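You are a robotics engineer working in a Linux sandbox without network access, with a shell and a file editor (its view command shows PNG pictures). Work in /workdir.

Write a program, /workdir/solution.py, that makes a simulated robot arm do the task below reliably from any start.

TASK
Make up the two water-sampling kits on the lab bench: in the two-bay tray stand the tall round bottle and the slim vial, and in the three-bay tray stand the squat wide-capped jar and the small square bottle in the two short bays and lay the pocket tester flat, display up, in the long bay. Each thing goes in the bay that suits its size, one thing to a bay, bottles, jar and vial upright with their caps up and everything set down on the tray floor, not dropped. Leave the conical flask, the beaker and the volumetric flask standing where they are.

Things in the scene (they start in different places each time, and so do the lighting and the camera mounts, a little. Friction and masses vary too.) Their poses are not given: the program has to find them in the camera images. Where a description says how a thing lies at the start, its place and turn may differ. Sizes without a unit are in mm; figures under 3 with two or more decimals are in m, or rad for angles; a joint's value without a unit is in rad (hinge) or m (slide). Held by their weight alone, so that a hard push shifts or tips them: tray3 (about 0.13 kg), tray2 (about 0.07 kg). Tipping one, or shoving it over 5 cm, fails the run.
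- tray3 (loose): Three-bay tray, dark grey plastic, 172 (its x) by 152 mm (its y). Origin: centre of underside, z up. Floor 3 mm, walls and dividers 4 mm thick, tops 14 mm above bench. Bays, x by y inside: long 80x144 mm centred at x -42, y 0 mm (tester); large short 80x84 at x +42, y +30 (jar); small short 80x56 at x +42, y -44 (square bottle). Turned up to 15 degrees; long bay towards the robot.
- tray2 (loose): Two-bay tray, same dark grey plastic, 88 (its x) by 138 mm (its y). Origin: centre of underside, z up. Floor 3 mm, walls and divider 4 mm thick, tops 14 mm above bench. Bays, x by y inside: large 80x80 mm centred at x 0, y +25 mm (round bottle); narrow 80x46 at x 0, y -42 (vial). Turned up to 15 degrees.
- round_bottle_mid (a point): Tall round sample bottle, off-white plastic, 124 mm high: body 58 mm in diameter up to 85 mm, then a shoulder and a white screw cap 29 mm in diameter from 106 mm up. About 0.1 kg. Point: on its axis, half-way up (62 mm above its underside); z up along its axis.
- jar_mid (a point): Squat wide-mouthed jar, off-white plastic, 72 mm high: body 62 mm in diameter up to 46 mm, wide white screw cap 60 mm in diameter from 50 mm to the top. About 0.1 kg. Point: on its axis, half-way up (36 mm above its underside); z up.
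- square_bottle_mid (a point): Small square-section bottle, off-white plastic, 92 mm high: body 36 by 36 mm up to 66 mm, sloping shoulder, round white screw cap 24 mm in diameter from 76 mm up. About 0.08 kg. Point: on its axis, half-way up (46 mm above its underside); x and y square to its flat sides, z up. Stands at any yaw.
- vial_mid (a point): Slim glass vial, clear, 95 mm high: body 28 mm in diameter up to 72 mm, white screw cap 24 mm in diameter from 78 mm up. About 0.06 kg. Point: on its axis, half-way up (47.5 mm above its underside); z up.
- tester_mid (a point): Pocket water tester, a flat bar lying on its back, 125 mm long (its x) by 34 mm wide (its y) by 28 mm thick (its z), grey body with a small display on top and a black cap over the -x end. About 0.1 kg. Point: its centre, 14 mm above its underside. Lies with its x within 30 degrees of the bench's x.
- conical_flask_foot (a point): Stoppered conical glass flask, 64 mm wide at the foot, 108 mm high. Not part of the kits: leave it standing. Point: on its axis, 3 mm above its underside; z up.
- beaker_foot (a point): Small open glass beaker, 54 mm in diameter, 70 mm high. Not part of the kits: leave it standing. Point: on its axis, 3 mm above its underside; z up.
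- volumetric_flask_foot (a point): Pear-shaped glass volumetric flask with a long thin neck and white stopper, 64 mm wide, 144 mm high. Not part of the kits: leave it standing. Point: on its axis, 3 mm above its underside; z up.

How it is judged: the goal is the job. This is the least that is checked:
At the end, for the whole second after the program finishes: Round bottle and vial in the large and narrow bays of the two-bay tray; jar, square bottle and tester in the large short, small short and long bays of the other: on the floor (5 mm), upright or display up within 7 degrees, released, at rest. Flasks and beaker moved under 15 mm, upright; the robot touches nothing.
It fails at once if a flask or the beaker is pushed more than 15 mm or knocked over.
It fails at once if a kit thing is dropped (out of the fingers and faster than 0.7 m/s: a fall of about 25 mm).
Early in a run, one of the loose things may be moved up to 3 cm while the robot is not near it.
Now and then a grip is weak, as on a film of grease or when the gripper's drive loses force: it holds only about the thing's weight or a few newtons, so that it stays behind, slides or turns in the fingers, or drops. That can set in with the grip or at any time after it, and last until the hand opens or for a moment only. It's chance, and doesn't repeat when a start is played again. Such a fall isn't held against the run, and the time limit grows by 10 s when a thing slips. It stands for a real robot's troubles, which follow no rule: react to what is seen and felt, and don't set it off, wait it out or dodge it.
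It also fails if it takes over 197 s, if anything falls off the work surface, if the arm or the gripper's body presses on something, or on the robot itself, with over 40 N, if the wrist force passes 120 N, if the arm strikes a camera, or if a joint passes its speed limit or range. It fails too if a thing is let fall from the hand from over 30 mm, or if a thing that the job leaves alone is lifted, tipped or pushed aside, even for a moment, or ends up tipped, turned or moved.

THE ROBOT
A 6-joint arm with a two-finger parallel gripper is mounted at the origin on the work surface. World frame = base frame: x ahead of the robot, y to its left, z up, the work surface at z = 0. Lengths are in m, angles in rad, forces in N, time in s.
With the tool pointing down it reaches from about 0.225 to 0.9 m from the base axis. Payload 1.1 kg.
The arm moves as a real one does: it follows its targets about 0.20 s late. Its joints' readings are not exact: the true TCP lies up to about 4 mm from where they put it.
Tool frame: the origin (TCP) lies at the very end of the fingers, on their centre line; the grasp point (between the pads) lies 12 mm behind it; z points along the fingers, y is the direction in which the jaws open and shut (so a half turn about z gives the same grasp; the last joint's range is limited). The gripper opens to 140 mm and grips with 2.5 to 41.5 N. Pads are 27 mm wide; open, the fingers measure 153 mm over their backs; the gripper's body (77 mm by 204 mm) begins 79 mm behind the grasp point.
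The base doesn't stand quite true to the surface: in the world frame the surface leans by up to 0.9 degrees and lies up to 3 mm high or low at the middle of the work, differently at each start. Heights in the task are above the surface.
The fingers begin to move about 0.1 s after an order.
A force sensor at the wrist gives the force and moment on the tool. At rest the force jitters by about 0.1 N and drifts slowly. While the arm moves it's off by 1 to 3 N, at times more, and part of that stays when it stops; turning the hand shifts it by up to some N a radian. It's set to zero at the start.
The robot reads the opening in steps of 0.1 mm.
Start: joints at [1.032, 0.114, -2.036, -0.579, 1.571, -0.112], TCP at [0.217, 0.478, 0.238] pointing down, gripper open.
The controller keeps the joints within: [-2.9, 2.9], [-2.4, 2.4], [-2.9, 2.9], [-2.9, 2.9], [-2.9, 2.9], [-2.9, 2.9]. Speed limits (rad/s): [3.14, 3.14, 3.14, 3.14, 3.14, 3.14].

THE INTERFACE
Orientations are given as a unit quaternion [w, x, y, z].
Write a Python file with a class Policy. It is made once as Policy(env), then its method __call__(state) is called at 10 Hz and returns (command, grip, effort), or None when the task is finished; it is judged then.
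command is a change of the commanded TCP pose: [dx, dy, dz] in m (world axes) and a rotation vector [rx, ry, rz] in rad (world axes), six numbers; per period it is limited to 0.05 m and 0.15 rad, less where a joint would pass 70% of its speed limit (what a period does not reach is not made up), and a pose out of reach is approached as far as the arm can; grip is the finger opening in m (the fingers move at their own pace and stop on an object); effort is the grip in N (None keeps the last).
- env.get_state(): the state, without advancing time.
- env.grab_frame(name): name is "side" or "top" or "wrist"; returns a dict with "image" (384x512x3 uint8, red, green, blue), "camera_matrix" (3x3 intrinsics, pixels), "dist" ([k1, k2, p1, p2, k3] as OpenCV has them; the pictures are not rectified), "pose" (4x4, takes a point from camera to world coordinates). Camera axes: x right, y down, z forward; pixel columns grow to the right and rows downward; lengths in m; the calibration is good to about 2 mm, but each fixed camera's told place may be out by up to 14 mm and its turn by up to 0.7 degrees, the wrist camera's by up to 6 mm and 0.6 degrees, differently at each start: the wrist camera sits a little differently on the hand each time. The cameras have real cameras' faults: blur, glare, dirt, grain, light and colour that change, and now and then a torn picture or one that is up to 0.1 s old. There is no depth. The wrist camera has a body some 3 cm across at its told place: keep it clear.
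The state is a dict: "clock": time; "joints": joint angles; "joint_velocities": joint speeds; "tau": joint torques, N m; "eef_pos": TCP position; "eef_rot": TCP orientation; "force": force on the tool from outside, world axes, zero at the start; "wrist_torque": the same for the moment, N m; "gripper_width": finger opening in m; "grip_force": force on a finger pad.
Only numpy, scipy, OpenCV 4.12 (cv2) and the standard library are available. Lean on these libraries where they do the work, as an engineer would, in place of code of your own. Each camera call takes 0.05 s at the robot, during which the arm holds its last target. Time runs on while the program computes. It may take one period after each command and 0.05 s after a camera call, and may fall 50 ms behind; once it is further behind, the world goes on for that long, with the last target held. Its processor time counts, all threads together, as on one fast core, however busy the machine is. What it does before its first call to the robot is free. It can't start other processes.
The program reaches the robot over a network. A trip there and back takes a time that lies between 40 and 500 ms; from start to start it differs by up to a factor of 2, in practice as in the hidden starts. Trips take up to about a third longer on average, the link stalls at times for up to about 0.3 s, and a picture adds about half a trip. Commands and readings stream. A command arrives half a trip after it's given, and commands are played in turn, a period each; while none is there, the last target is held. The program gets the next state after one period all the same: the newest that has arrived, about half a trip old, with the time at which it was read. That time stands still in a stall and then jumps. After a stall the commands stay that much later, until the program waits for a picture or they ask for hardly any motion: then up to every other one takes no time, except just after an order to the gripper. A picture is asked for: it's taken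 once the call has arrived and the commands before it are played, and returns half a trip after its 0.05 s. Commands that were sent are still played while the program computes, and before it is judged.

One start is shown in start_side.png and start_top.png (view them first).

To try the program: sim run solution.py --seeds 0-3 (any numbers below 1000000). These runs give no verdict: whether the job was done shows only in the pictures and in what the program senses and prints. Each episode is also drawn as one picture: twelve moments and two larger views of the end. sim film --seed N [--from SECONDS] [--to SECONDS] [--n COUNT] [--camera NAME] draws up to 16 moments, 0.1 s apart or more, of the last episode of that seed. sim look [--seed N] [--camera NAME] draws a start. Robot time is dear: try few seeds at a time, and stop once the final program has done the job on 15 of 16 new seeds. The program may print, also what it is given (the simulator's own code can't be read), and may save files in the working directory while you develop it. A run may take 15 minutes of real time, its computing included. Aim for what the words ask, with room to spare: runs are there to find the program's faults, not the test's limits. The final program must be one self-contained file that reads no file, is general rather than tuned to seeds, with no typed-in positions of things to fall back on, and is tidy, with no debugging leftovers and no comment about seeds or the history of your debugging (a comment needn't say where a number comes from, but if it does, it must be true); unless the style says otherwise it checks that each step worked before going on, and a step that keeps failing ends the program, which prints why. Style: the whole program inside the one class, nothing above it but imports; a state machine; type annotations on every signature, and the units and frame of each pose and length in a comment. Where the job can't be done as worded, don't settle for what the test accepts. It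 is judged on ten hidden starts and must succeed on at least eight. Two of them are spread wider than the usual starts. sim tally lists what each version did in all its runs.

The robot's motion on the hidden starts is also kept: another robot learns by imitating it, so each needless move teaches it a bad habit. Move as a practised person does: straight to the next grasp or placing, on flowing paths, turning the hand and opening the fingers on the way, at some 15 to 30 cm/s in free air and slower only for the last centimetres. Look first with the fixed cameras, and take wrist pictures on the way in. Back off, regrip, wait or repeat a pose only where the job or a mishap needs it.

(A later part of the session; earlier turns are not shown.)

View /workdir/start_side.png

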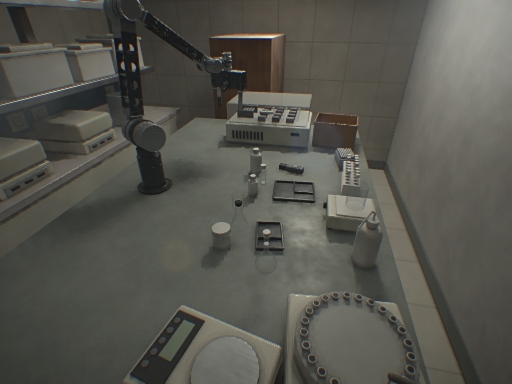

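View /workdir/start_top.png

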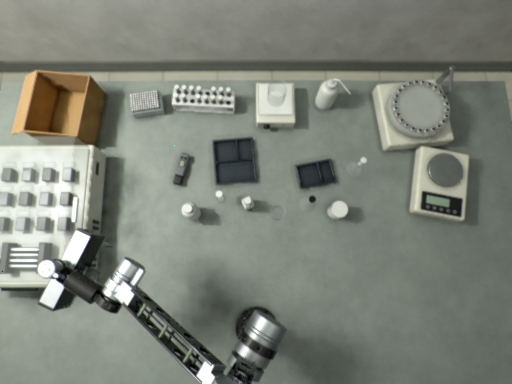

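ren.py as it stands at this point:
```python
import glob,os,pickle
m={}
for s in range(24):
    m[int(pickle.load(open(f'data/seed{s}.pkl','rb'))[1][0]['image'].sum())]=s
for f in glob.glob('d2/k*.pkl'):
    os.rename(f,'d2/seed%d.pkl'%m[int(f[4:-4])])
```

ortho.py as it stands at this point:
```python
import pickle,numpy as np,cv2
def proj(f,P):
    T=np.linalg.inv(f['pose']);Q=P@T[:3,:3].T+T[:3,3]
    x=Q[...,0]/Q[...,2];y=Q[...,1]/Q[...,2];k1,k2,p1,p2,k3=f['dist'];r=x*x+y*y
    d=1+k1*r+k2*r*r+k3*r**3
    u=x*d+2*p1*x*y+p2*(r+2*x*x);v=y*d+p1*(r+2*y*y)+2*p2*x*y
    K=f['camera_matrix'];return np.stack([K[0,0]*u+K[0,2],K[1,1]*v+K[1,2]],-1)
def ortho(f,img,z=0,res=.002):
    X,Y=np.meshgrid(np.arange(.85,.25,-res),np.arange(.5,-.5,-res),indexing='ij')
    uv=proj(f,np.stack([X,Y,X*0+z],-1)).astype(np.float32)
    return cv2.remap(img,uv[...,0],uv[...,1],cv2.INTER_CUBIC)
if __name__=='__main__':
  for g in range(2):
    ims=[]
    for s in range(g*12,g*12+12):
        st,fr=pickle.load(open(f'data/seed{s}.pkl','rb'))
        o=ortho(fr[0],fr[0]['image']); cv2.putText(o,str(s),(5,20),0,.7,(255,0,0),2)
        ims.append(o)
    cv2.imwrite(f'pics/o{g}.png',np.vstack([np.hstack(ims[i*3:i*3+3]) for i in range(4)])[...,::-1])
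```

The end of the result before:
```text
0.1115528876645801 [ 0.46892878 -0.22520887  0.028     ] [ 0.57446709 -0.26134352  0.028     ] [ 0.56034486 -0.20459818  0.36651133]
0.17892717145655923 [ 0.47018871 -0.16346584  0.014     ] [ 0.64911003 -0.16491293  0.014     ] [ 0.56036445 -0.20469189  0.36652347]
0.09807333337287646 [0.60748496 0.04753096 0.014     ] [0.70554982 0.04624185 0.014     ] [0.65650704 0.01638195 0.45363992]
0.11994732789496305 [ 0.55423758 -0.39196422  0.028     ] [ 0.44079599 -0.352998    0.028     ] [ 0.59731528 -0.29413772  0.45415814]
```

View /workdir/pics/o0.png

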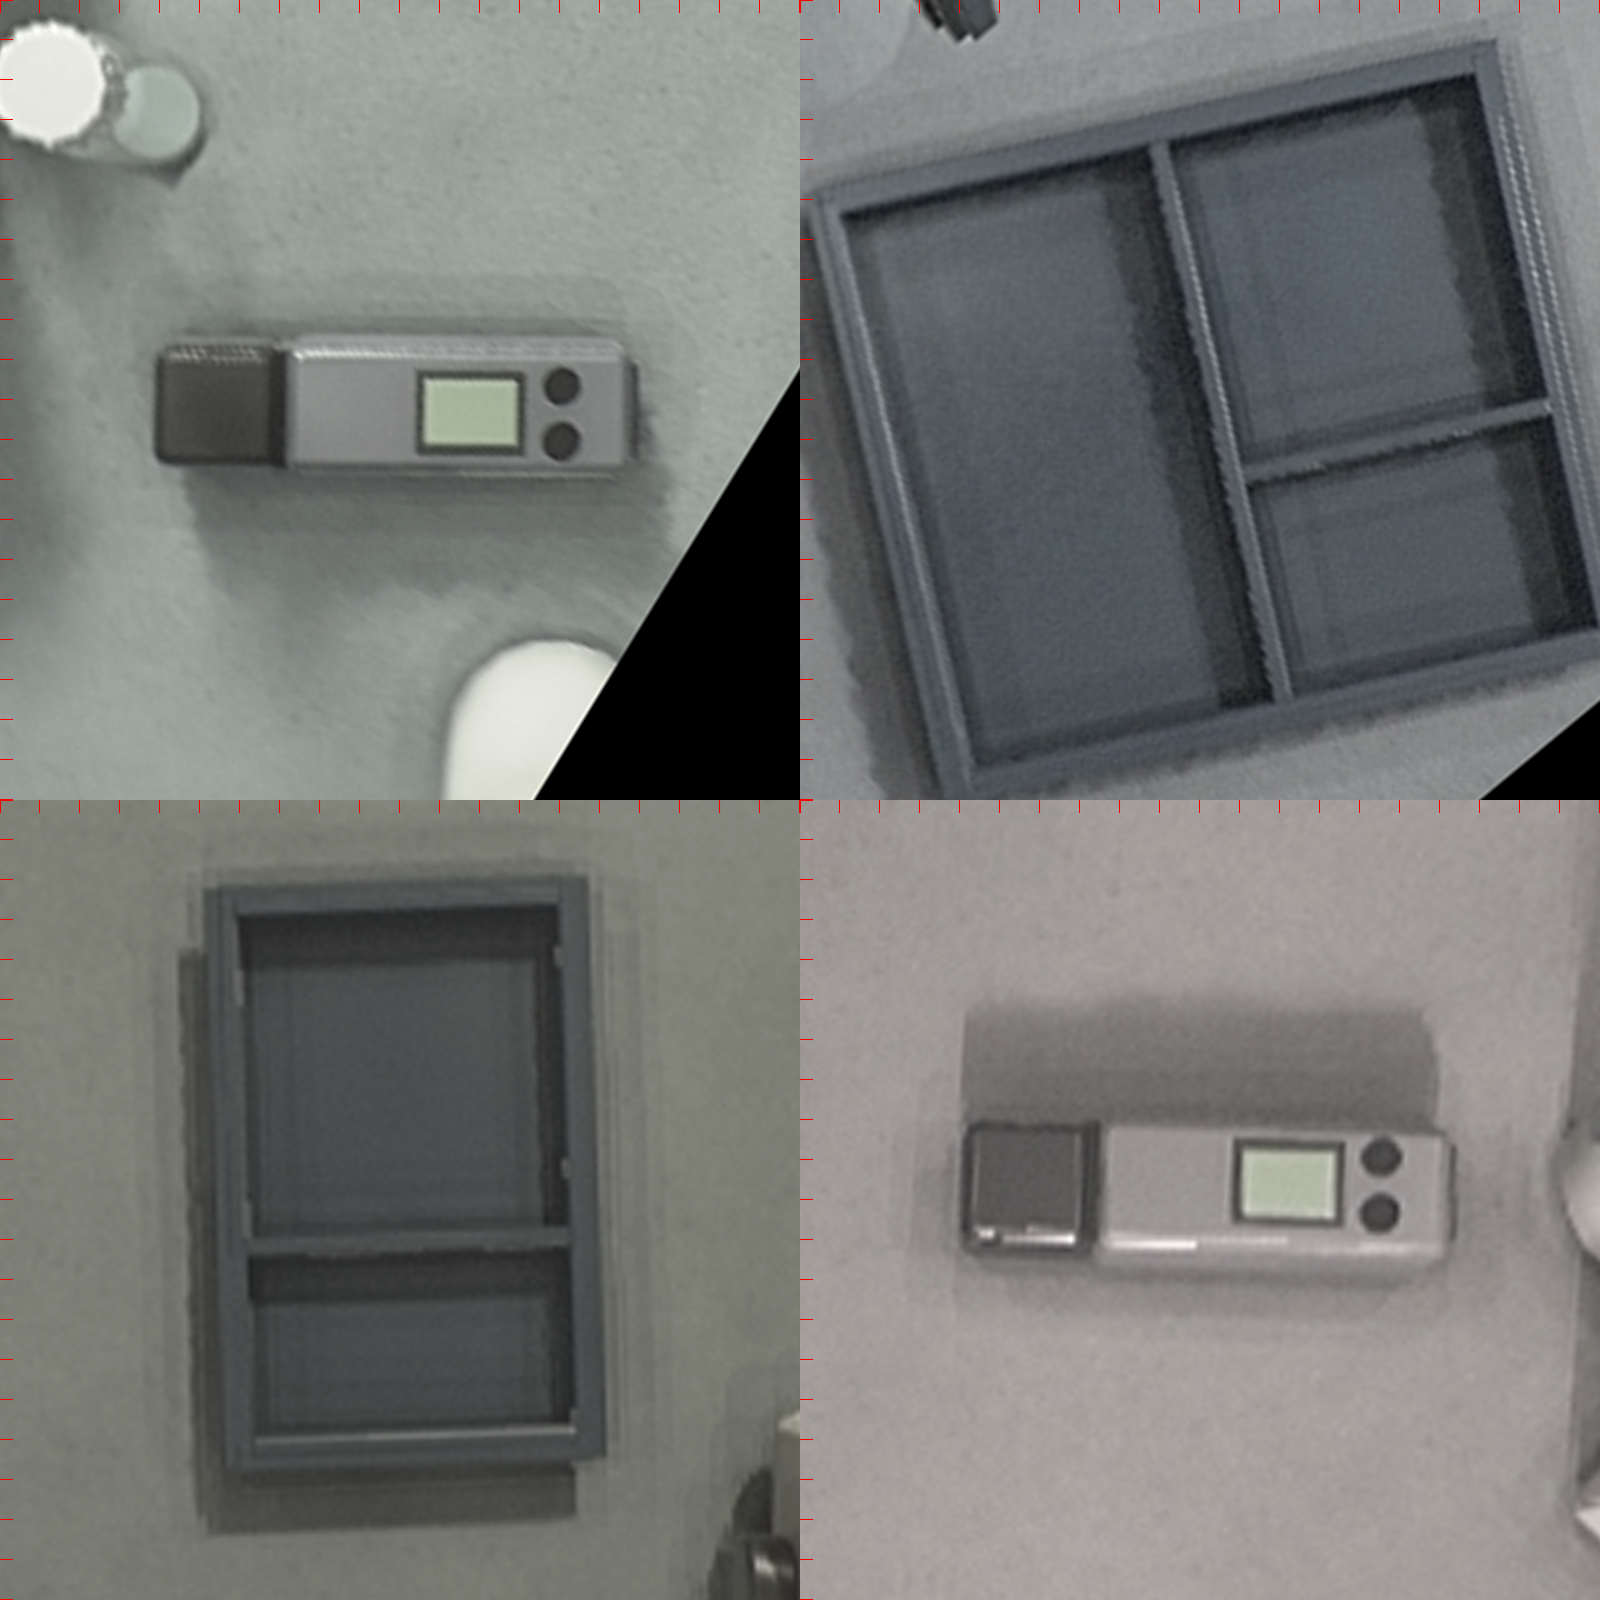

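```bash
cd /workdir; cat > vis.py <<'E'
import numpy as np, cv2, pickle, time
from types import SimpleNamespace as NS
from scipy.spatial.transform import Rotation as Ro
cv2.setNumThreads(1)
def lathe(*prof,at=(0,0),n=24):
    a=np.linspace(0,2*np.pi,n,endpoint=False)
    return np.vstack([np.c_[at[0]+r*np.cos(a),at[1]+r*np.sin(a),np.full(n,z)] for r,z in prof])*1e-3
def box(x0,x1,y0,y1,z0,z1):
    return np.array([[x,y,z] for x in(x0,x1) for y in(y0,y1) for z in (z0,z1)])*1e-3
BR,DK,PALE,DIM,ANY=(1,0),(0,1),(1,.6),(.6,1),(1,1)
def P(v,pol,w=1,opaque=True): return NS(v=v,pol=pol,w=w,opaque=opaque)
M={
'tray3':[P(box(-90,90,-80,80,12,14),DK),P(box(-82,-2,-72,72,14,14),DIM,.6),P(box(2,82,-12,72,14,14),DIM,.6),P(box(2,82,-72,-16,14,14),DIM,.6)],
'tray2':[P(box(-48,48,-73,73,12,14),DK),P(box(-40,40,-15,65,14,14),DIM,.6),P(box(-40,40,-65,-19,14,14),DIM,.6)],
'tester':[P(box(-28,61,-16.5,16.5,2,26),DIM),P(box(-62.5,-27.5,-16,16,2,26),DK),P(box(8,32,-9,9,28,28),BR),P(lathe((5,28),at=(43.6,7),n=12),DK,.5),P(lathe((5,28),at=(43.6,-7),n=12),DK,.5)],
'round':[P(lathe((28,0),(29,3),(29,85),(25,94),(14,103)),PALE),P(lathe((14.5,106),(14.5,124)),PALE,.5),P(lathe((14.5,124)),(1,.3))],
'jar':[P(lathe((30,0),(31,3),(31,46),(30,72)),PALE),P(lathe((30,72)),(1,.2))],
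'square':[P(box(-18,18,-18,18,0,66),PALE),P(lathe((12,76),(12,92)),PALE,.5),P(lathe((12,92)),(1,.3))],
'vial':[P(lathe((14,0),(14,72)),ANY,.5,False),P(lathe((12,5)),BR),P(lathe((12,78),(12,95)),PALE,.5),P(lathe((12,95)),(1,.2))],
'conical':[P(lathe((30,0),(32,5),(13,75)),ANY,.5,False),P(lathe((11,96),(12,108)),DK,2)],
'beaker':[P(lathe((26,0),(27,70)),ANY,1,False),P(lathe((27,70)),ANY,1,False)],
'volumetric':[P(lathe((20,0),(29,12),(32,28),(28,44),(10,68)),ANY,.5,False),P(lathe((8,102)),BR,.5),P(lathe((10,134),(11,144)),BR,1.5)],
}
def view(frames):
    f=frames[0];K=f['camera_matrix']
    g=np.median([cv2.cvtColor(q['image'],cv2.COLOR_RGB2GRAY) for q in frames],0).astype(np.float32)
    g=cv2.remap(g,*cv2.initUndistortRectifyMap(K,f['dist'],None,K,g.shape[::-1],cv2.CV_32FC1),cv2.INTER_CUBIC,borderMode=cv2.BORDER_REPLICATE)
    v=NS(K=K,pose=f['pose'].copy(),gray=g,name=f['name'])
    b=cv2.GaussianBlur(g,(0,0),.8)
    G=np.dstack([cv2.Scharr(b,-1,1,0),cv2.Scharr(b,-1,0,1)])/32
    m=np.hypot(G[...,0],G[...,1]);v.noise=max(np.median(m[(b<250)]),.3)
    v.G=G;v.U=G/np.sqrt(m*m+(EPS*v.noise)**2)[...,None].astype(np.float32)
    return v
EPS=3
def project(v,X):
    Q=(X-v.pose[:3,3])@v.pose[:3,:3]@v.K.T
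    return Q[...,:2]/Q[...,2:]
def pose(x,y,yaw,z=0):
    c,s=np.cos(yaw),np.sin(yaw);return np.array([[c,-s,0,x],[s,c,0,y],[0,0,1,z],[0,0,0,1.]])
def outline(v,parts,T,step):
    out=[];cover=[]
    for p in parts[::-1]:
        X=p.v@T[:3,:3].T+T[:3,3];uv=project(v,X)
        h=cv2.convexHull(uv.astype(np.float32),returnPoints=False)[:,0]
        a=uv[h];d=np.roll(a,-1,0)-a;L=np.hypot(*d.T)+1e-9;cum=np.r_[0,np.cumsum(L)];n=max(int(cum[-1]/step),6)
        s=(np.arange(n)+.5)*cum[-1]/n;i=np.searchsorted(cum,s)-1;t=((s-cum[i])/L[i])[:,None]
        N=np.c_[-d[:,1],d[:,0]]/L[:,None]
        Y=X[h][i]*(1-t)+np.roll(X[h],-1,0)[i]*t;q=a[i]+t*d[i];keep=np.ones(n,bool)
        for ca,cn in cover: keep&=(q@cn.T-ca).min(1)<-.5
        if p.opaque: cover.append(((a*N).sum(1),N))
        out.append(np.c_[Y,N[i],np.tile(np.array(p.pol)*p.w*cum[-1]/n,(n,1))][keep])
    return np.vstack(out)
def score(v,o,sh):
    A=(v.pose[:3,:3]@v.K.T);Q=((o[:,:3]-v.pose[:3,3])@A).astype(np.float32);S=(sh@A).astype(np.float32)
    w=1/(S[:,2,None]+Q[:,2]);g=cv2.remap(v.U,(S[:,0,None]+Q[:,0])*w,(S[:,1,None]+Q[:,1])*w,cv2.INTER_LINEAR)
    o=o.astype(np.float32);c=g[...,0]*o[:,3]+g[...,1]*o[:,4];t=g[...,0]*o[:,4]-g[...,1]*o[:,3]
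    m=(o[:,5]+o[:,6])/2
    return ((c*c-t*t)@m+(c*np.abs(c))@((o[:,5]-o[:,6])/2))/np.maximum(o[:,5],o[:,6]).sum()
XS=np.arange(.26,.80,.005);YS=np.arange(-.56,.56,.005)
def dense(v,name,yaws,tile=28,npts=60):
    out=np.zeros((len(yaws),len(XS),len(YS)),np.float32)
    for i in range(0,len(XS),tile):
        for j in range(0,len(YS),tile):
            X,Y=np.meshgrid(XS[i:i+tile],YS[j:j+tile],indexing='ij');cx,cy=X.mean(),Y.mean()
            sh=np.c_[X.ravel()-cx,Y.ravel()-cy,0*X.ravel()]
            for k,yaw in enumerate(yaws):
                o=outline(v,M[name],pose(cx,cy,yaw),STEP[name])
                out[k,i:i+tile,j:j+tile]=score(v,o,sh).reshape(X.shape)
    return out
STEP=dict.fromkeys(M,2);STEP.update(tray3=8,tray2=6,tester=3)
YAWS=dict.fromkeys(M,[0]);YAWS.update(tray3=np.radians(np.arange(-21,22,6)),tray2=np.radians(np.arange(-21,22,6)),tester=np.radians(np.arange(0,360,10)),square=np.radians([0,30,60]))
COL=dict(tray3=(255,0,0),tray2=(255,128,0),tester=(255,255,0),round=(0,255,0),jar=(0,255,255),square=(0,0,255),vial=(255,0,255),conical=(128,255,128),beaker=(255,128,128),volumetric=(128,128,255))
def draw(v,poses,k=3):
    g=v.gray;lo,hi=np.percentile(g,[.5,99.5]);im=cv2.cvtColor(cv2.resize(np.clip((g-lo)/(hi-lo)*255,0,255).astype(np.uint8),None,fx=k,fy=k,interpolation=cv2.INTER_CUBIC),cv2.COLOR_GRAY2RGB)
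    for n,T in poses.items():
        for u in project(v,outline(v,M[n],T,3/k)[:,:3]):
            u=((u+.5)*k).astype(int)
            if 0<=u[0]<im.shape[1] and 0<=u[1]<im.shape[0]: im[u[1],u[0]]=COL[n]
    return im
E
cat > t1.py <<'E'
from vis import *
import sys
from multiprocessing import Pool
def job(s):
    st,fr=pickle.load(open(f'data/seed{s}.pkl','rb'))
    t=time.time();top=view(fr[0:6:2][:2]);side=view(fr[1:6:2][:2])
    maps={n:[dense(v,n,YAWS[n]) for v in(top,side)] for n in M}
    pickle.dump(maps,open(f'/tmp/maps{s}.pkl','wb'))
    txt='%d %.1fs n=%.1f %.1f\n'%(s,time.time()-t,top.noise,side.noise);ims=[]
    for c,v in enumerate((top,side)):
        ps={}
        for n in M:
            m=maps[n][c];k,i,j=np.unravel_index(m.argmax(),m.shape);ps[n]=pose(XS[i],YS[j],YAWS[n][k]);txt+='%s %.2f (%.0f %.0f) '%(n[:5],m.max(),XS[i]*1e3,YS[j]*1e3)
        txt+='\n';im=draw(v,ps,2)
        ims.append(im[210:540,200:820] if c==0 else im[270:600,360:720])
    im=np.hstack(ims);cv2.putText(im,str(s),(5,20),0,.7,(255,0,0),2)
    return txt,im
r=Pool(4).map(job,range(24))
for t,_ in r: print(t,end='')
for g in range(2): cv2.imwrite(f'pics/o{g}.png',np.vstack([np.hstack([r[g*12+i*2][1],r[g*12+i*2+1][1]]) for i in range(6)])[...,::-1])
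E
export OMP_NUM_THREADS=1 OPENBLAS_NUM_THREADS=1; python3 t1.py
```

```text
0 2.7s n=1.1 1.1
tray3 0.62 (685 170) tray2 0.75 (625 -180) teste 0.47 (565 430) round 0.70 (495 -70) jar 0.86 (495 -70) squar 0.52 (570 25) vial 0.53 (545 185) conic 0.64 (425 0) beake 0.88 (495 -70) volum 0.62 (545 -400) 
tray3 0.56 (320 540) tray2 0.62 (720 170) teste 0.59 (550 425) round 0.44 (620 -65) jar 0.53 (620 -65) squar 0.43 (770 -65) vial 0.38 (455 -120) conic 0.64 (415 0) beake 0.57 (500 -125) volum 0.51 (475 275) 
1 2.8s n=1.1 0.7
tray3 0.64 (540 -160) tray2 0.62 (780 440) teste 0.48 (620 275) round 0.66 (395 -155) jar 0.86 (395 -155) squar 0.58 (400 -245) vial 0.76 (480 275) conic 0.66 (445 -45) beake 0.85 (390 -155) volum 0.63 (540 -350) 
tray3 0.65 (570 -195) tray2 0.78 (570 5) teste 0.52 (495 340) round 0.51 (560 375) jar 0.63 (405 -185) squar 0.55 (405 -270) vial 0.58 (495 240) conic 0.70 (460 -80) beake 0.64 (405 -180) volum 0.56 (555 -385) 
2 2.7s n=1.5 1.0
tray3 0.56 (600 45) tray2 0.65 (615 -160) teste 0.45 (545 -380) round 0.78 (575 -280) jar 0.80 (575 225) squar 0.57 (585 -290) vial 0.81 (350 -245) conic 0.71 (440 -50) beake 0.78 (570 225) volum 0.53 (570 -280) 
tray3 0.63 (555 545) tray2 0.68 (590 550) teste 0.55 (485 540) round 0.44 (575 -275) jar 0.64 (570 235) squar 0.46 (525 195) vial 0.56 (360 -245) conic 0.64 (445 -55) beake 0.72 (570 235) volum 0.59 (580 -300) 
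3 2.7s n=1.1 0.7
tray3 0.62 (495 -175) tray2 0.81 (660 80) teste 0.58 (500 365) round 0.65 (390 220) jar 0.85 (390 225) squar 0.55 (565 90) vial 0.83 (375 -360) conic 0.74 (300 -220) beake 0.89 (390 220) volum 0.60 (535 -355) 
tray3 0.59 (505 -180) tray2 0.59 (370 475) teste 0.49 (675 5) round 0.49 (480 140) jar 0.59 (405 200) squar 0.38 (785 -55) vial 0.58 (390 -355) conic 0.53 (320 -225) beake 0.69 (405 205) volum 0.53 (545 -350) 
4 2.7s n=1.0 0.8
tray3 0.69 (690 150) tray2 0.82 (610 -20) teste 0.53 (510 -240) round 0.75 (520 -345) jar 0.91 (400 -130) squar 0.61 (455 -45) vial 0.77 (475 -145) conic 0.74 (425 200) beake 0.92 (395 -130) volum 0.61 (515 -340) 
tray3 0.55 (545 510) tray2 0.56 (600 515) teste 0.49 (695 55) round 0.44 (525 -350) jar 0.55 (400 -135) squar 0.41 (775 -65) vial 0.53 (480 -155) conic 0.64 (425 190) beake 0.62 (400 -135) volum 0.49 (575 380) 
5 2.7s n=1.1 1.4
tray3 0.55 (515 -165) tray2 0.67 (600 190) teste 0.49 (595 -365) round 0.66 (460 60) jar 0.88 (460 60) squar 0.50 (435 -295) vial 0.78 (435 -295) conic 0.70 (455 325) beake 0.79 (460 60) volum 0.52 (460 60) 
tray3 0.57 (525 -165) tray2 0.64 (595 200) teste 0.52 (490 560) round 0.44 (355 290) jar 0.50 (450 70) squar 0.34 (775 -55) vial 0.61 (435 -300) conic 0.64 (610 -405) beake 0.59 (440 75) volum 0.45 (370 225) 
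6 2.7s n=1.9 1.3
tray3 0.59 (665 105) tray2 0.71 (665 -90) teste 0.46 (560 300) round 0.66 (445 -45) jar 0.83 (440 -40) squar 0.66 (425 165) vial 0.66 (425 165) conic 0.72 (470 55) beake 0.82 (440 -45) volum 0.64 (610 -345) 
tray3 0.61 (680 115) tray2 0.61 (670 -80) teste 0.64 (570 305) round 0.36 (365 255) jar 0.59 (445 -20) squar 0.43 (780 -45) vial 0.69 (390 -290) conic 0.47 (475 70) beake 0.66 (445 -20) volum 0.47 (375 220) 
7 2.7s n=1.1 1.3
tray3 0.66 (525 -190) tray2 0.78 (655 185) teste 0.61 (540 -420) round 0.68 (505 -340) jar 0.87 (505 -345) squar 0.62 (440 0) vial 0.69 (415 -295) conic 0.73 (440 330) beake 0.87 (505 -345) volum 0.56 (600 355) 
tray3 0.58 (455 545) tray2 0.68 (645 200) teste 0.59 (530 -415) round 0.42 (335 275) jar 0.56 (495 -340) squar 0.39 (275 285) vial 0.64 (405 -295) conic 0.60 (440 -40) beake 0.70 (495 -340) volum 0.65 (340 235) 
8 2.7s n=1.2 1.2
tray3 0.72 (690 190) tray2 0.79 (525 -90) teste 0.53 (615 -360) round 0.71 (425 -325) jar 0.80 (430 -330) squar 0.66 (355 -255) vial 0.74 (515 170) conic 0.75 (440 185) beake 0.82 (430 -330) volum 0.55 (505 165) 
tray3 0.55 (685 175) tray2 0.59 (725 200) teste 0.46 (525 480) round 0.50 (355 305) jar 0.59 (425 -325) squar 0.43 (775 -75) vial 0.39 (770 -75) conic 0.69 (445 170) beake 0.71 (425 -325) volum 0.60 (365 270) 
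9 2.6s n=2.0 0.9
tray3 0.54 (560 -110) tray2 0.59 (530 75) teste 0.44 (505 -370) round 0.57 (385 -335) jar 0.65 (390 -340) squar 0.46 (415 -255) vial 0.41 (410 -255) conic 0.63 (505 310) beake 0.66 (390 -340) volum 0.37 (385 -335) 
tray3 0.58 (535 -120) tray2 0.66 (565 520) teste 0.58 (490 -375) round 0.56 (370 -340) jar 0.53 (400 -150) squar 0.43 (765 -60) vial 0.46 (765 -65) conic 0.52 (370 -345) beake 0.62 (395 -150) volum 0.51 (540 375) 
10 2.7s n=1.2 0.5
tray3 0.69 (625 85) tray2 0.76 (665 -120) teste 0.43 (540 -200) round 0.74 (540 -90) jar 0.89 (465 110) squar 0.69 (540 -340) vial 0.73 (455 15) conic 0.72 (410 -55) beake 0.86 (465 110) volum 0.57 (535 -95) 
tray3 0.51 (385 560) tray2 0.59 (670 -105) teste 0.48 (585 560) round 0.47 (540 -75) jar 0.50 (790 -25) squar 0.45 (600 -115) vial 0.57 (445 40) conic 0.67 (410 -35) beake 0.62 (460 145) volum 0.51 (545 -100) 
11 2.6s n=0.9 1.0
tray3 0.69 (655 170) tray2 0.83 (595 -70) teste 0.49 (795 415) round 0.53 (430 -400) jar 0.61 (430 -405) squar 0.38 (690 185) vial 0.35 (470 480) conic 0.67 (435 -45) beake 0.56 (395 -280) volum 0.40 (275 505) 
tray3 0.56 (670 180) tray2 0.62 (725 190) teste 0.52 (545 290) round 0.45 (790 -35) jar 0.61 (790 -30) squar 0.40 (790 -45) vial 0.59 (495 75) conic 0.63 (450 -40) beake 0.67 (440 -400) volum 0.51 (555 195) 
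12 2.7s n=1.2 0.8
tray3 0.62 (615 -220) tray2 0.71 (540 70) teste 0.53 (490 -460) round 0.64 (380 -395) jar 0.83 (380 -395) squar 0.50 (530 -70) vial 0.75 (430 70) conic 0.66 (445 295) beake 0.81 (375 -395) volum 0.58 (420 65) 
tray3 0.59 (605 -225) tray2 0.51 (530 60) teste 0.63 (480 -470) round 0.53 (505 -75) jar 0.70 (365 -400) squar 0.40 (450 -65) vial 0.54 (415 60) conic 0.48 (500 -75) beake 0.70 (370 -400) volum 0.48 (510 -100) 
13 2.6s n=1.4 0.5
tray3 0.58 (620 -220) tray2 0.65 (625 260) teste 0.49 (515 400) round 0.72 (445 -160) jar 0.78 (445 -160) squar 0.58 (585 -75) vial 0.56 (580 -75) conic 0.64 (445 -305) beake 0.85 (445 -160) volum 0.60 (440 -160) 
tray3 0.62 (605 -235) tray2 0.71 (610 245) teste 0.60 (490 400) round 0.39 (790 -380) jar 0.51 (365 385) squar 0.43 (770 -60) vial 0.46 (425 320) conic 0.56 (425 -310) beake 0.64 (365 390) volum 0.50 (425 -185) 
14 2.7s n=1.2 1.3
tray3 0.58 (625 -225) tray2 0.69 (535 20) teste 0.48 (665 -555) round 0.76 (480 -235) jar 0.87 (360 -380) squar 0.57 (430 175) vial 0.71 (455 -155) conic 0.67 (415 305) beake 0.88 (360 -380) volum 0.59 (420 170) 
tray3 0.62 (615 -255) tray2 0.73 (535 -15) teste 0.53 (500 280) round 0.39 (515 -380) jar 0.66 (355 -400) squar 0.38 (680 -540) vial 0.39 (480 -250) conic 0.53 (520 105) beake 0.65 (355 -405) volum 0.43 (465 -245) 
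15 2.6s n=1.0 0.7
tray3 0.57 (620 180) tray2 0.70 (595 -195) teste 0.54 (510 -385) round 0.69 (430 -115) jar 0.93 (430 -115) squar 0.70 (510 80) vial 0.78 (410 -345) conic 0.71 (490 320) beake 0.93 (425 -115) volum 0.65 (500 70) 
tray3 0.62 (620 170) tray2 0.73 (600 -210) teste 0.63 (510 -405) round 0.49 (445 10) jar 0.56 (430 -120) squar 0.40 (775 -65) vial 0.60 (415 -355) conic 0.45 (795 -50) beake 0.61 (425 -120) volum 0.49 (450 -20) 
16 2.6s n=1.5 1.0
tray3 0.54 (625 -270) tray2 0.65 (565 125) teste 0.47 (490 425) round 0.64 (395 135) jar 0.83 (365 230) squar 0.56 (515 -90) vial 0.66 (435 -30) conic 0.67 (315 80) beake 0.90 (365 225) volum 0.58 (425 -30) 
tray3 0.63 (645 -265) tray2 0.74 (580 105) teste 0.63 (500 405) round 0.51 (405 135) jar 0.50 (795 -50) squar 0.40 (685 -550) vial 0.53 (445 -25) conic 0.62 (330 75) beake 0.47 (365 235) volum 0.45 (585 -395) 
17 2.6s n=1.3 1.5
tray3 0.65 (545 50) tray2 0.84 (500 -140) teste 0.58 (600 -330) round 0.63 (395 230) jar 0.73 (430 340) squar 0.62 (405 -325) vial 0.80 (395 -170) conic 0.74 (385 0) beake 0.74 (435 340) volum 0.51 (535 410) 
tray3 0.49 (560 40) tray2 0.54 (605 55) teste 0.55 (445 560) round 0.47 (405 215) jar 0.52 (440 340) squar 0.37 (770 -55) vial 0.56 (405 -185) conic 0.59 (400 220) beake 0.61 (435 340) volum 0.55 (410 190) 
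18 2.6s n=1.2 1.4
tray3 0.60 (650 -225) tray2 0.67 (665 60) teste 0.48 (655 -550) round 0.56 (445 -245) jar 0.67 (445 -245) squar 0.39 (685 -200) vial 0.54 (485 -140) conic 0.72 (430 -5) beake 0.52 (445 -245) volum 0.55 (555 -365) 
tray3 0.55 (435 535) tray2 0.64 (660 60) teste 0.55 (325 560) round 0.40 (545 355) jar 0.56 (435 -230) squar 0.43 (500 310) vial 0.55 (480 -125) conic 0.57 (425 5) beake 0.63 (495 340) volum 0.53 (550 290) 
19 2.6s n=0.9 0.9
tray3 0.65 (615 -55) tray2 0.73 (665 265) teste 0.51 (580 380) round 0.73 (465 -35) jar 0.94 (465 -35) squar 0.71 (530 -355) vial 0.68 (400 285) conic 0.71 (350 -10) beake 0.94 (460 -35) volum 0.69 (595 -305) 
tray3 0.59 (555 535) tray2 0.62 (660 220) teste 0.63 (575 360) round 0.36 (465 95) jar 0.59 (455 -60) squar 0.39 (520 -375) vial 0.49 (390 270) conic 0.58 (345 -35) beake 0.64 (455 -60) volum 0.54 (470 60) 
20 2.6s n=1.3 0.7
tray3 0.61 (585 -35) tray2 0.71 (580 190) teste 0.43 (540 -445) round 0.76 (380 -310) jar 0.92 (440 95) squar 0.61 (470 -240) vial 0.72 (435 -105) conic 0.67 (450 270) beake 0.90 (440 95) volum 0.56 (375 -310) 
tray3 0.58 (590 -75) tray2 0.70 (580 165) teste 0.52 (590 490) round 0.46 (710 -90) jar 0.58 (440 85) squar 0.45 (565 -80) vial 0.48 (440 -115) conic 0.49 (385 -315) beake 0.74 (440 85) volum 0.58 (535 335) 
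21 2.6s n=1.1 1.5
tray3 0.63 (530 40) tray2 0.78 (670 -75) teste 0.52 (465 -445) round 0.72 (350 -365) jar 0.80 (350 -370) squar 0.49 (560 210) vial 0.79 (525 -130) conic 0.72 (440 -185) beake 0.84 (350 -370) volum 0.53 (570 360) 
tray3 0.58 (510 15) tray2 0.60 (650 -105) teste 0.57 (450 520) round 0.44 (390 160) jar 0.53 (330 -380) squar 0.37 (390 150) vial 0.42 (505 -150) conic 0.66 (385 165) beake 0.63 (330 -375) volum 0.54 (395 135) 
22 2.6s n=1.2 1.1
tray3 0.62 (585 -180) tray2 0.74 (650 175) teste 0.40 (560 340) round 0.74 (425 -75) jar 0.88 (560 -345) squar 0.67 (465 245) vial 0.76 (540 15) conic 0.70 (420 325) beake 0.88 (425 -75) volum 0.77 (510 -425) 
tray3 0.59 (585 -160) tray2 0.70 (650 195) teste 0.50 (500 560) round 0.37 (420 -50) jar 0.61 (560 -325) squar 0.38 (770 -45) vial 0.56 (535 35) conic 0.53 (470 235) beake 0.64 (560 -325) volum 0.49 (430 -80) 
23 2.6s n=1.1 1.2
tray3 0.60 (635 5) tray2 0.75 (670 -180) teste 0.50 (490 -255) round 0.71 (535 -375) jar 0.88 (450 100) squar 0.73 (480 15) vial 0.81 (520 130) conic 0.73 (415 305) beake 0.92 (450 95) volum 0.56 (530 -375) 
tray3 0.54 (620 10) tray2 0.58 (660 -175) teste 0.55 (420 540) round 0.42 (520 -365) jar 0.53 (775 -45) squar 0.37 (495 35) vial 0.59 (500 140) conic 0.51 (510 90) beake 0.63 (425 110) volum 0.52 (580 370)
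```

```bash
cd /workdir; cat > fing.py <<'E'
from vis import *
from scipy.optimize import least_squares
from scipy.ndimage import map_coordinates
np.set_printoptions(precision=2,suppress=True,linewidth=200)
def tool(st):
    T=np.eye(4);T[:3,:3]=Ro.from_quat(st['eef_rot'],scalar_first=True).as_matrix();T[:3,3]=st['eef_pos'];return T
V=[]
for s in range(24):
    st,fr=pickle.load(open(f'data/seed{s}.pkl','rb'));v=view(fr[-1:]);v.X=np.linalg.inv(tool(st))@v.pose;v.w=st['gripper_width'];v.s=s;V.append(v)
    try: log,fr=pickle.load(open(f'd2/seed{s}.pkl','rb'))
    except: continue
    for f in fr[6:9]:
        u=view([f]);u.X=v.X;u.w=f['s']['gripper_width'];u.s=s;V.append(u)
print(V[0].X*1000, V[5].X*1000)
def segs(g,w):
    a,b,yr,yl,t0,t1,zt=g;h=w*500
    return np.array([[[a-2,h+yr,zt],[-a+2,h+yr,zt]],[[-a,h+yr,-3],[-a,h+yr,-36]],[[b,h+t0+t1*.03,-3],[b,h+t0+t1*.5,-50]],
     [[-a+2,-h-yl,zt],[a-2,-h-yl,zt]],[[-a,-h-yl,-36],[-a,-h-yl,-3]],[[b,-h-t0-t1*.5,-50],[b,-h-t0-t1*.03,-3]]])*1e-3
def cam(v,c):
    D=np.eye(4);D[:3,:3]=Ro.from_rotvec(np.radians(c[3:])).as_matrix();D[:3,3]=c[:3]*1e-3;return NS(K=v.K,pose=v.X@D)
t=np.linspace(0,1,16)[:,None,None]
def pts(v,g,c):
    S=segs(g,v.w);u=project(cam(v,c),S[:,0]*(1-t)+S[:,1]*t);d=u[-1]-u[0];n=np.c_[d[:,1],-d[:,0]]/np.hypot(*d.T)[:,None];n[[2,5]]*=-1
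    return u,np.broadcast_to(n,u.shape)
def samp(v,u,n):
    return sum(map_coordinates(v.U[...,k],[u[...,1],u[...,0]],order=1)*n[...,k] for k in(0,1))
g=np.array([13.5,13.5,0,0,6.5,8,0.]);C=np.zeros((24,6))
if __name__=='__main__':
  for v in V:
    if v.w<.13: continue
    best=-9
    for c in np.mgrid[-8:8.1:1,-8:8.1:1,-8:8.1:2].reshape(3,-1).T:
        c=np.r_[c,0,0,0];u,n=pts(v,g,c);sc=-samp(v,u[::3],n[::3]).mean()
        if sc>best: best=sc;C[v.s]=c
  for R in (4,3,2,2):
    obs=[]
    for v in V:
        u,n=pts(v,g,C[v.s]);d=np.arange(-R,R+.01,.1)[:,None,None,None];q=u+d*n
        r=-sum(map_coordinates(v.G[...,k],[q[...,1],q[...,0]],order=3)*n[...,k] for k in(0,1))
        obs.append((u+d[r.argmax(0),0,0]*n,n))
    def res(x):
        g=x[:7];C=x[7:].reshape(24,6)
        return np.concatenate([((pts(v,g,C[v.s])[0]-o)*n).sum(-1).ravel() for v,(o,n) in zip(V,obs)]+[(C/[4,4,4,.3,.3,.3]).ravel()*.5])
    r=least_squares(res,np.r_[g,C.ravel()],loss='soft_l1',f_scale=.5,max_nfev=8);g=r.x[:7];C=r.x[7:].reshape(24,6)
    e=r.fun[:-144].reshape(-1,16,6);print(g,np.median(abs(e),(0,1)),np.median(e,(0,1)))
  print(C,C.mean(0),C.std(0));pickle.dump((g,C),open('/tmp/fing.pkl','wb'))
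  ims=[]
  for v in [V[0],V[3],V[14],V[30]]:
    im=cv2.cvtColor(cv2.resize(v.gray.clip(0,255).astype(np.uint8),None,fx=3,fy=3,interpolation=cv2.INTER_CUBIC),cv2.COLOR_GRAY2BGR)
    for u in pts(v,g,C[v.s])[0].reshape(-1,2): cv2.circle(im,tuple(((u+.5)*3).astype(int)),1,(0,0,255),-1)
    ims.append(im[650:])
  cv2.imwrite('pics/o0.png',np.vstack(ims))
E
export OMP_NUM_THREADS=1 OPENBLAS_NUM_THREADS=1; time python3 fing.py
```

View /workdir/pics/o0.png

```text
[[  -0.25 -964.75 -263.16   77.45]
 [1000.     -0.45    0.68  -13.28]
 [  -0.77 -263.16  964.75 -173.48]
 [   0.      0.      0.   1000.  ]] [[  -0.24 -964.75 -263.18   77.44]
 [1000.     -0.43    0.68  -13.28]
 [  -0.77 -263.18  964.75 -173.48]
 [   0.      0.      0.   1000.  ]]
[12.87 13.42  0.03 -0.11  5.33  7.24 -0.03] [0.27 0.42 0.62 0.73 0.7  1.06] [ 0.   -0.04 -0.06  0.02 -0.02 -0.05]
[13.15 12.38 -0.37  0.1   6.1   4.64  0.49] [0.2  0.31 0.23 0.56 0.53 0.47] [-0.03 -0.08 -0.04  0.08 -0.11 -0.01]
[13.62 11.76 -0.46  0.21  6.16  4.5   0.52] [0.22 0.31 0.2  0.51 0.45 0.4 ] [-0.02 -0.05 -0.04  0.11 -0.15 -0.05]
[13.74 11.63 -0.47  0.24  6.11  4.55 -0.13] [0.23 0.3  0.2  0.57 0.45 0.39] [-0.   -0.08 -0.06  0.06 -0.15 -0.07]
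[[-5.7  -3.87 -3.85  0.03  0.69  0.77]
 [ 4.   -1.09  4.02 -0.12  0.21  0.01]
 [-0.09 -2.69  1.66 -0.16 -0.17 -0.4 ]
 [ 0.37  1.33  5.9   0.01  0.11  0.11]
 [ 0.81  4.12 -0.54  0.02 -0.03  0.27]
 [-4.37  6.08 -5.89  0.22 -0.01 -0.1 ]
 [-1.27  0.53  7.7   0.05  0.08  0.14]
 [-3.35  2.72 -7.15  0.45 -0.02 -0.7 ]
 [ 0.38 -6.13  2.76  0.08  0.57  0.28]
 [ 1.73 -3.52  4.53 -0.75 -1.33 -1.8 ]
 [ 4.18 -1.19 -0.22 -0.12  0.17  0.21]
 [ 0.12 -2.25  0.35 -0.02 -0.51 -0.23]
 [-6.93  7.31 -2.96  1.63  0.89 -1.21]
 [-1.82  0.02  6.32 -0.39 -0.27 -0.22]
 [-1.55 -1.37  3.9  -0.18  0.25 -0.11]
 [-2.92  1.49 -0.91 -0.1   1.32 -1.2 ]
 [ 5.72 -1.03 -7.21  0.64 -0.02  0.33]
 [-4.03  2.73  1.98  0.01  0.67 -0.18]
 [-1.82 -0.77 -4.37  1.32 -0.49  0.07]
 [-1.1  -1.65 -3.48 -0.14  0.54 -0.03]
 [ 0.36  1.64  5.62  0.16  0.09  0.14]
 [-3.15 -0.66 -2.02 -0.68  0.21  0.43]
 [ 0.3  -0.57  1.15 -0.3  -0.12  0.22]
 [ 0.32 -0.54  7.99  0.15 -0.17 -0.29]] [-0.83  0.03  0.64  0.07  0.11 -0.15] [2.97 3.   4.5  0.51 0.52 0.57]

real	0m18.778s
user	0m18.531s
sys	0m0.176s
```

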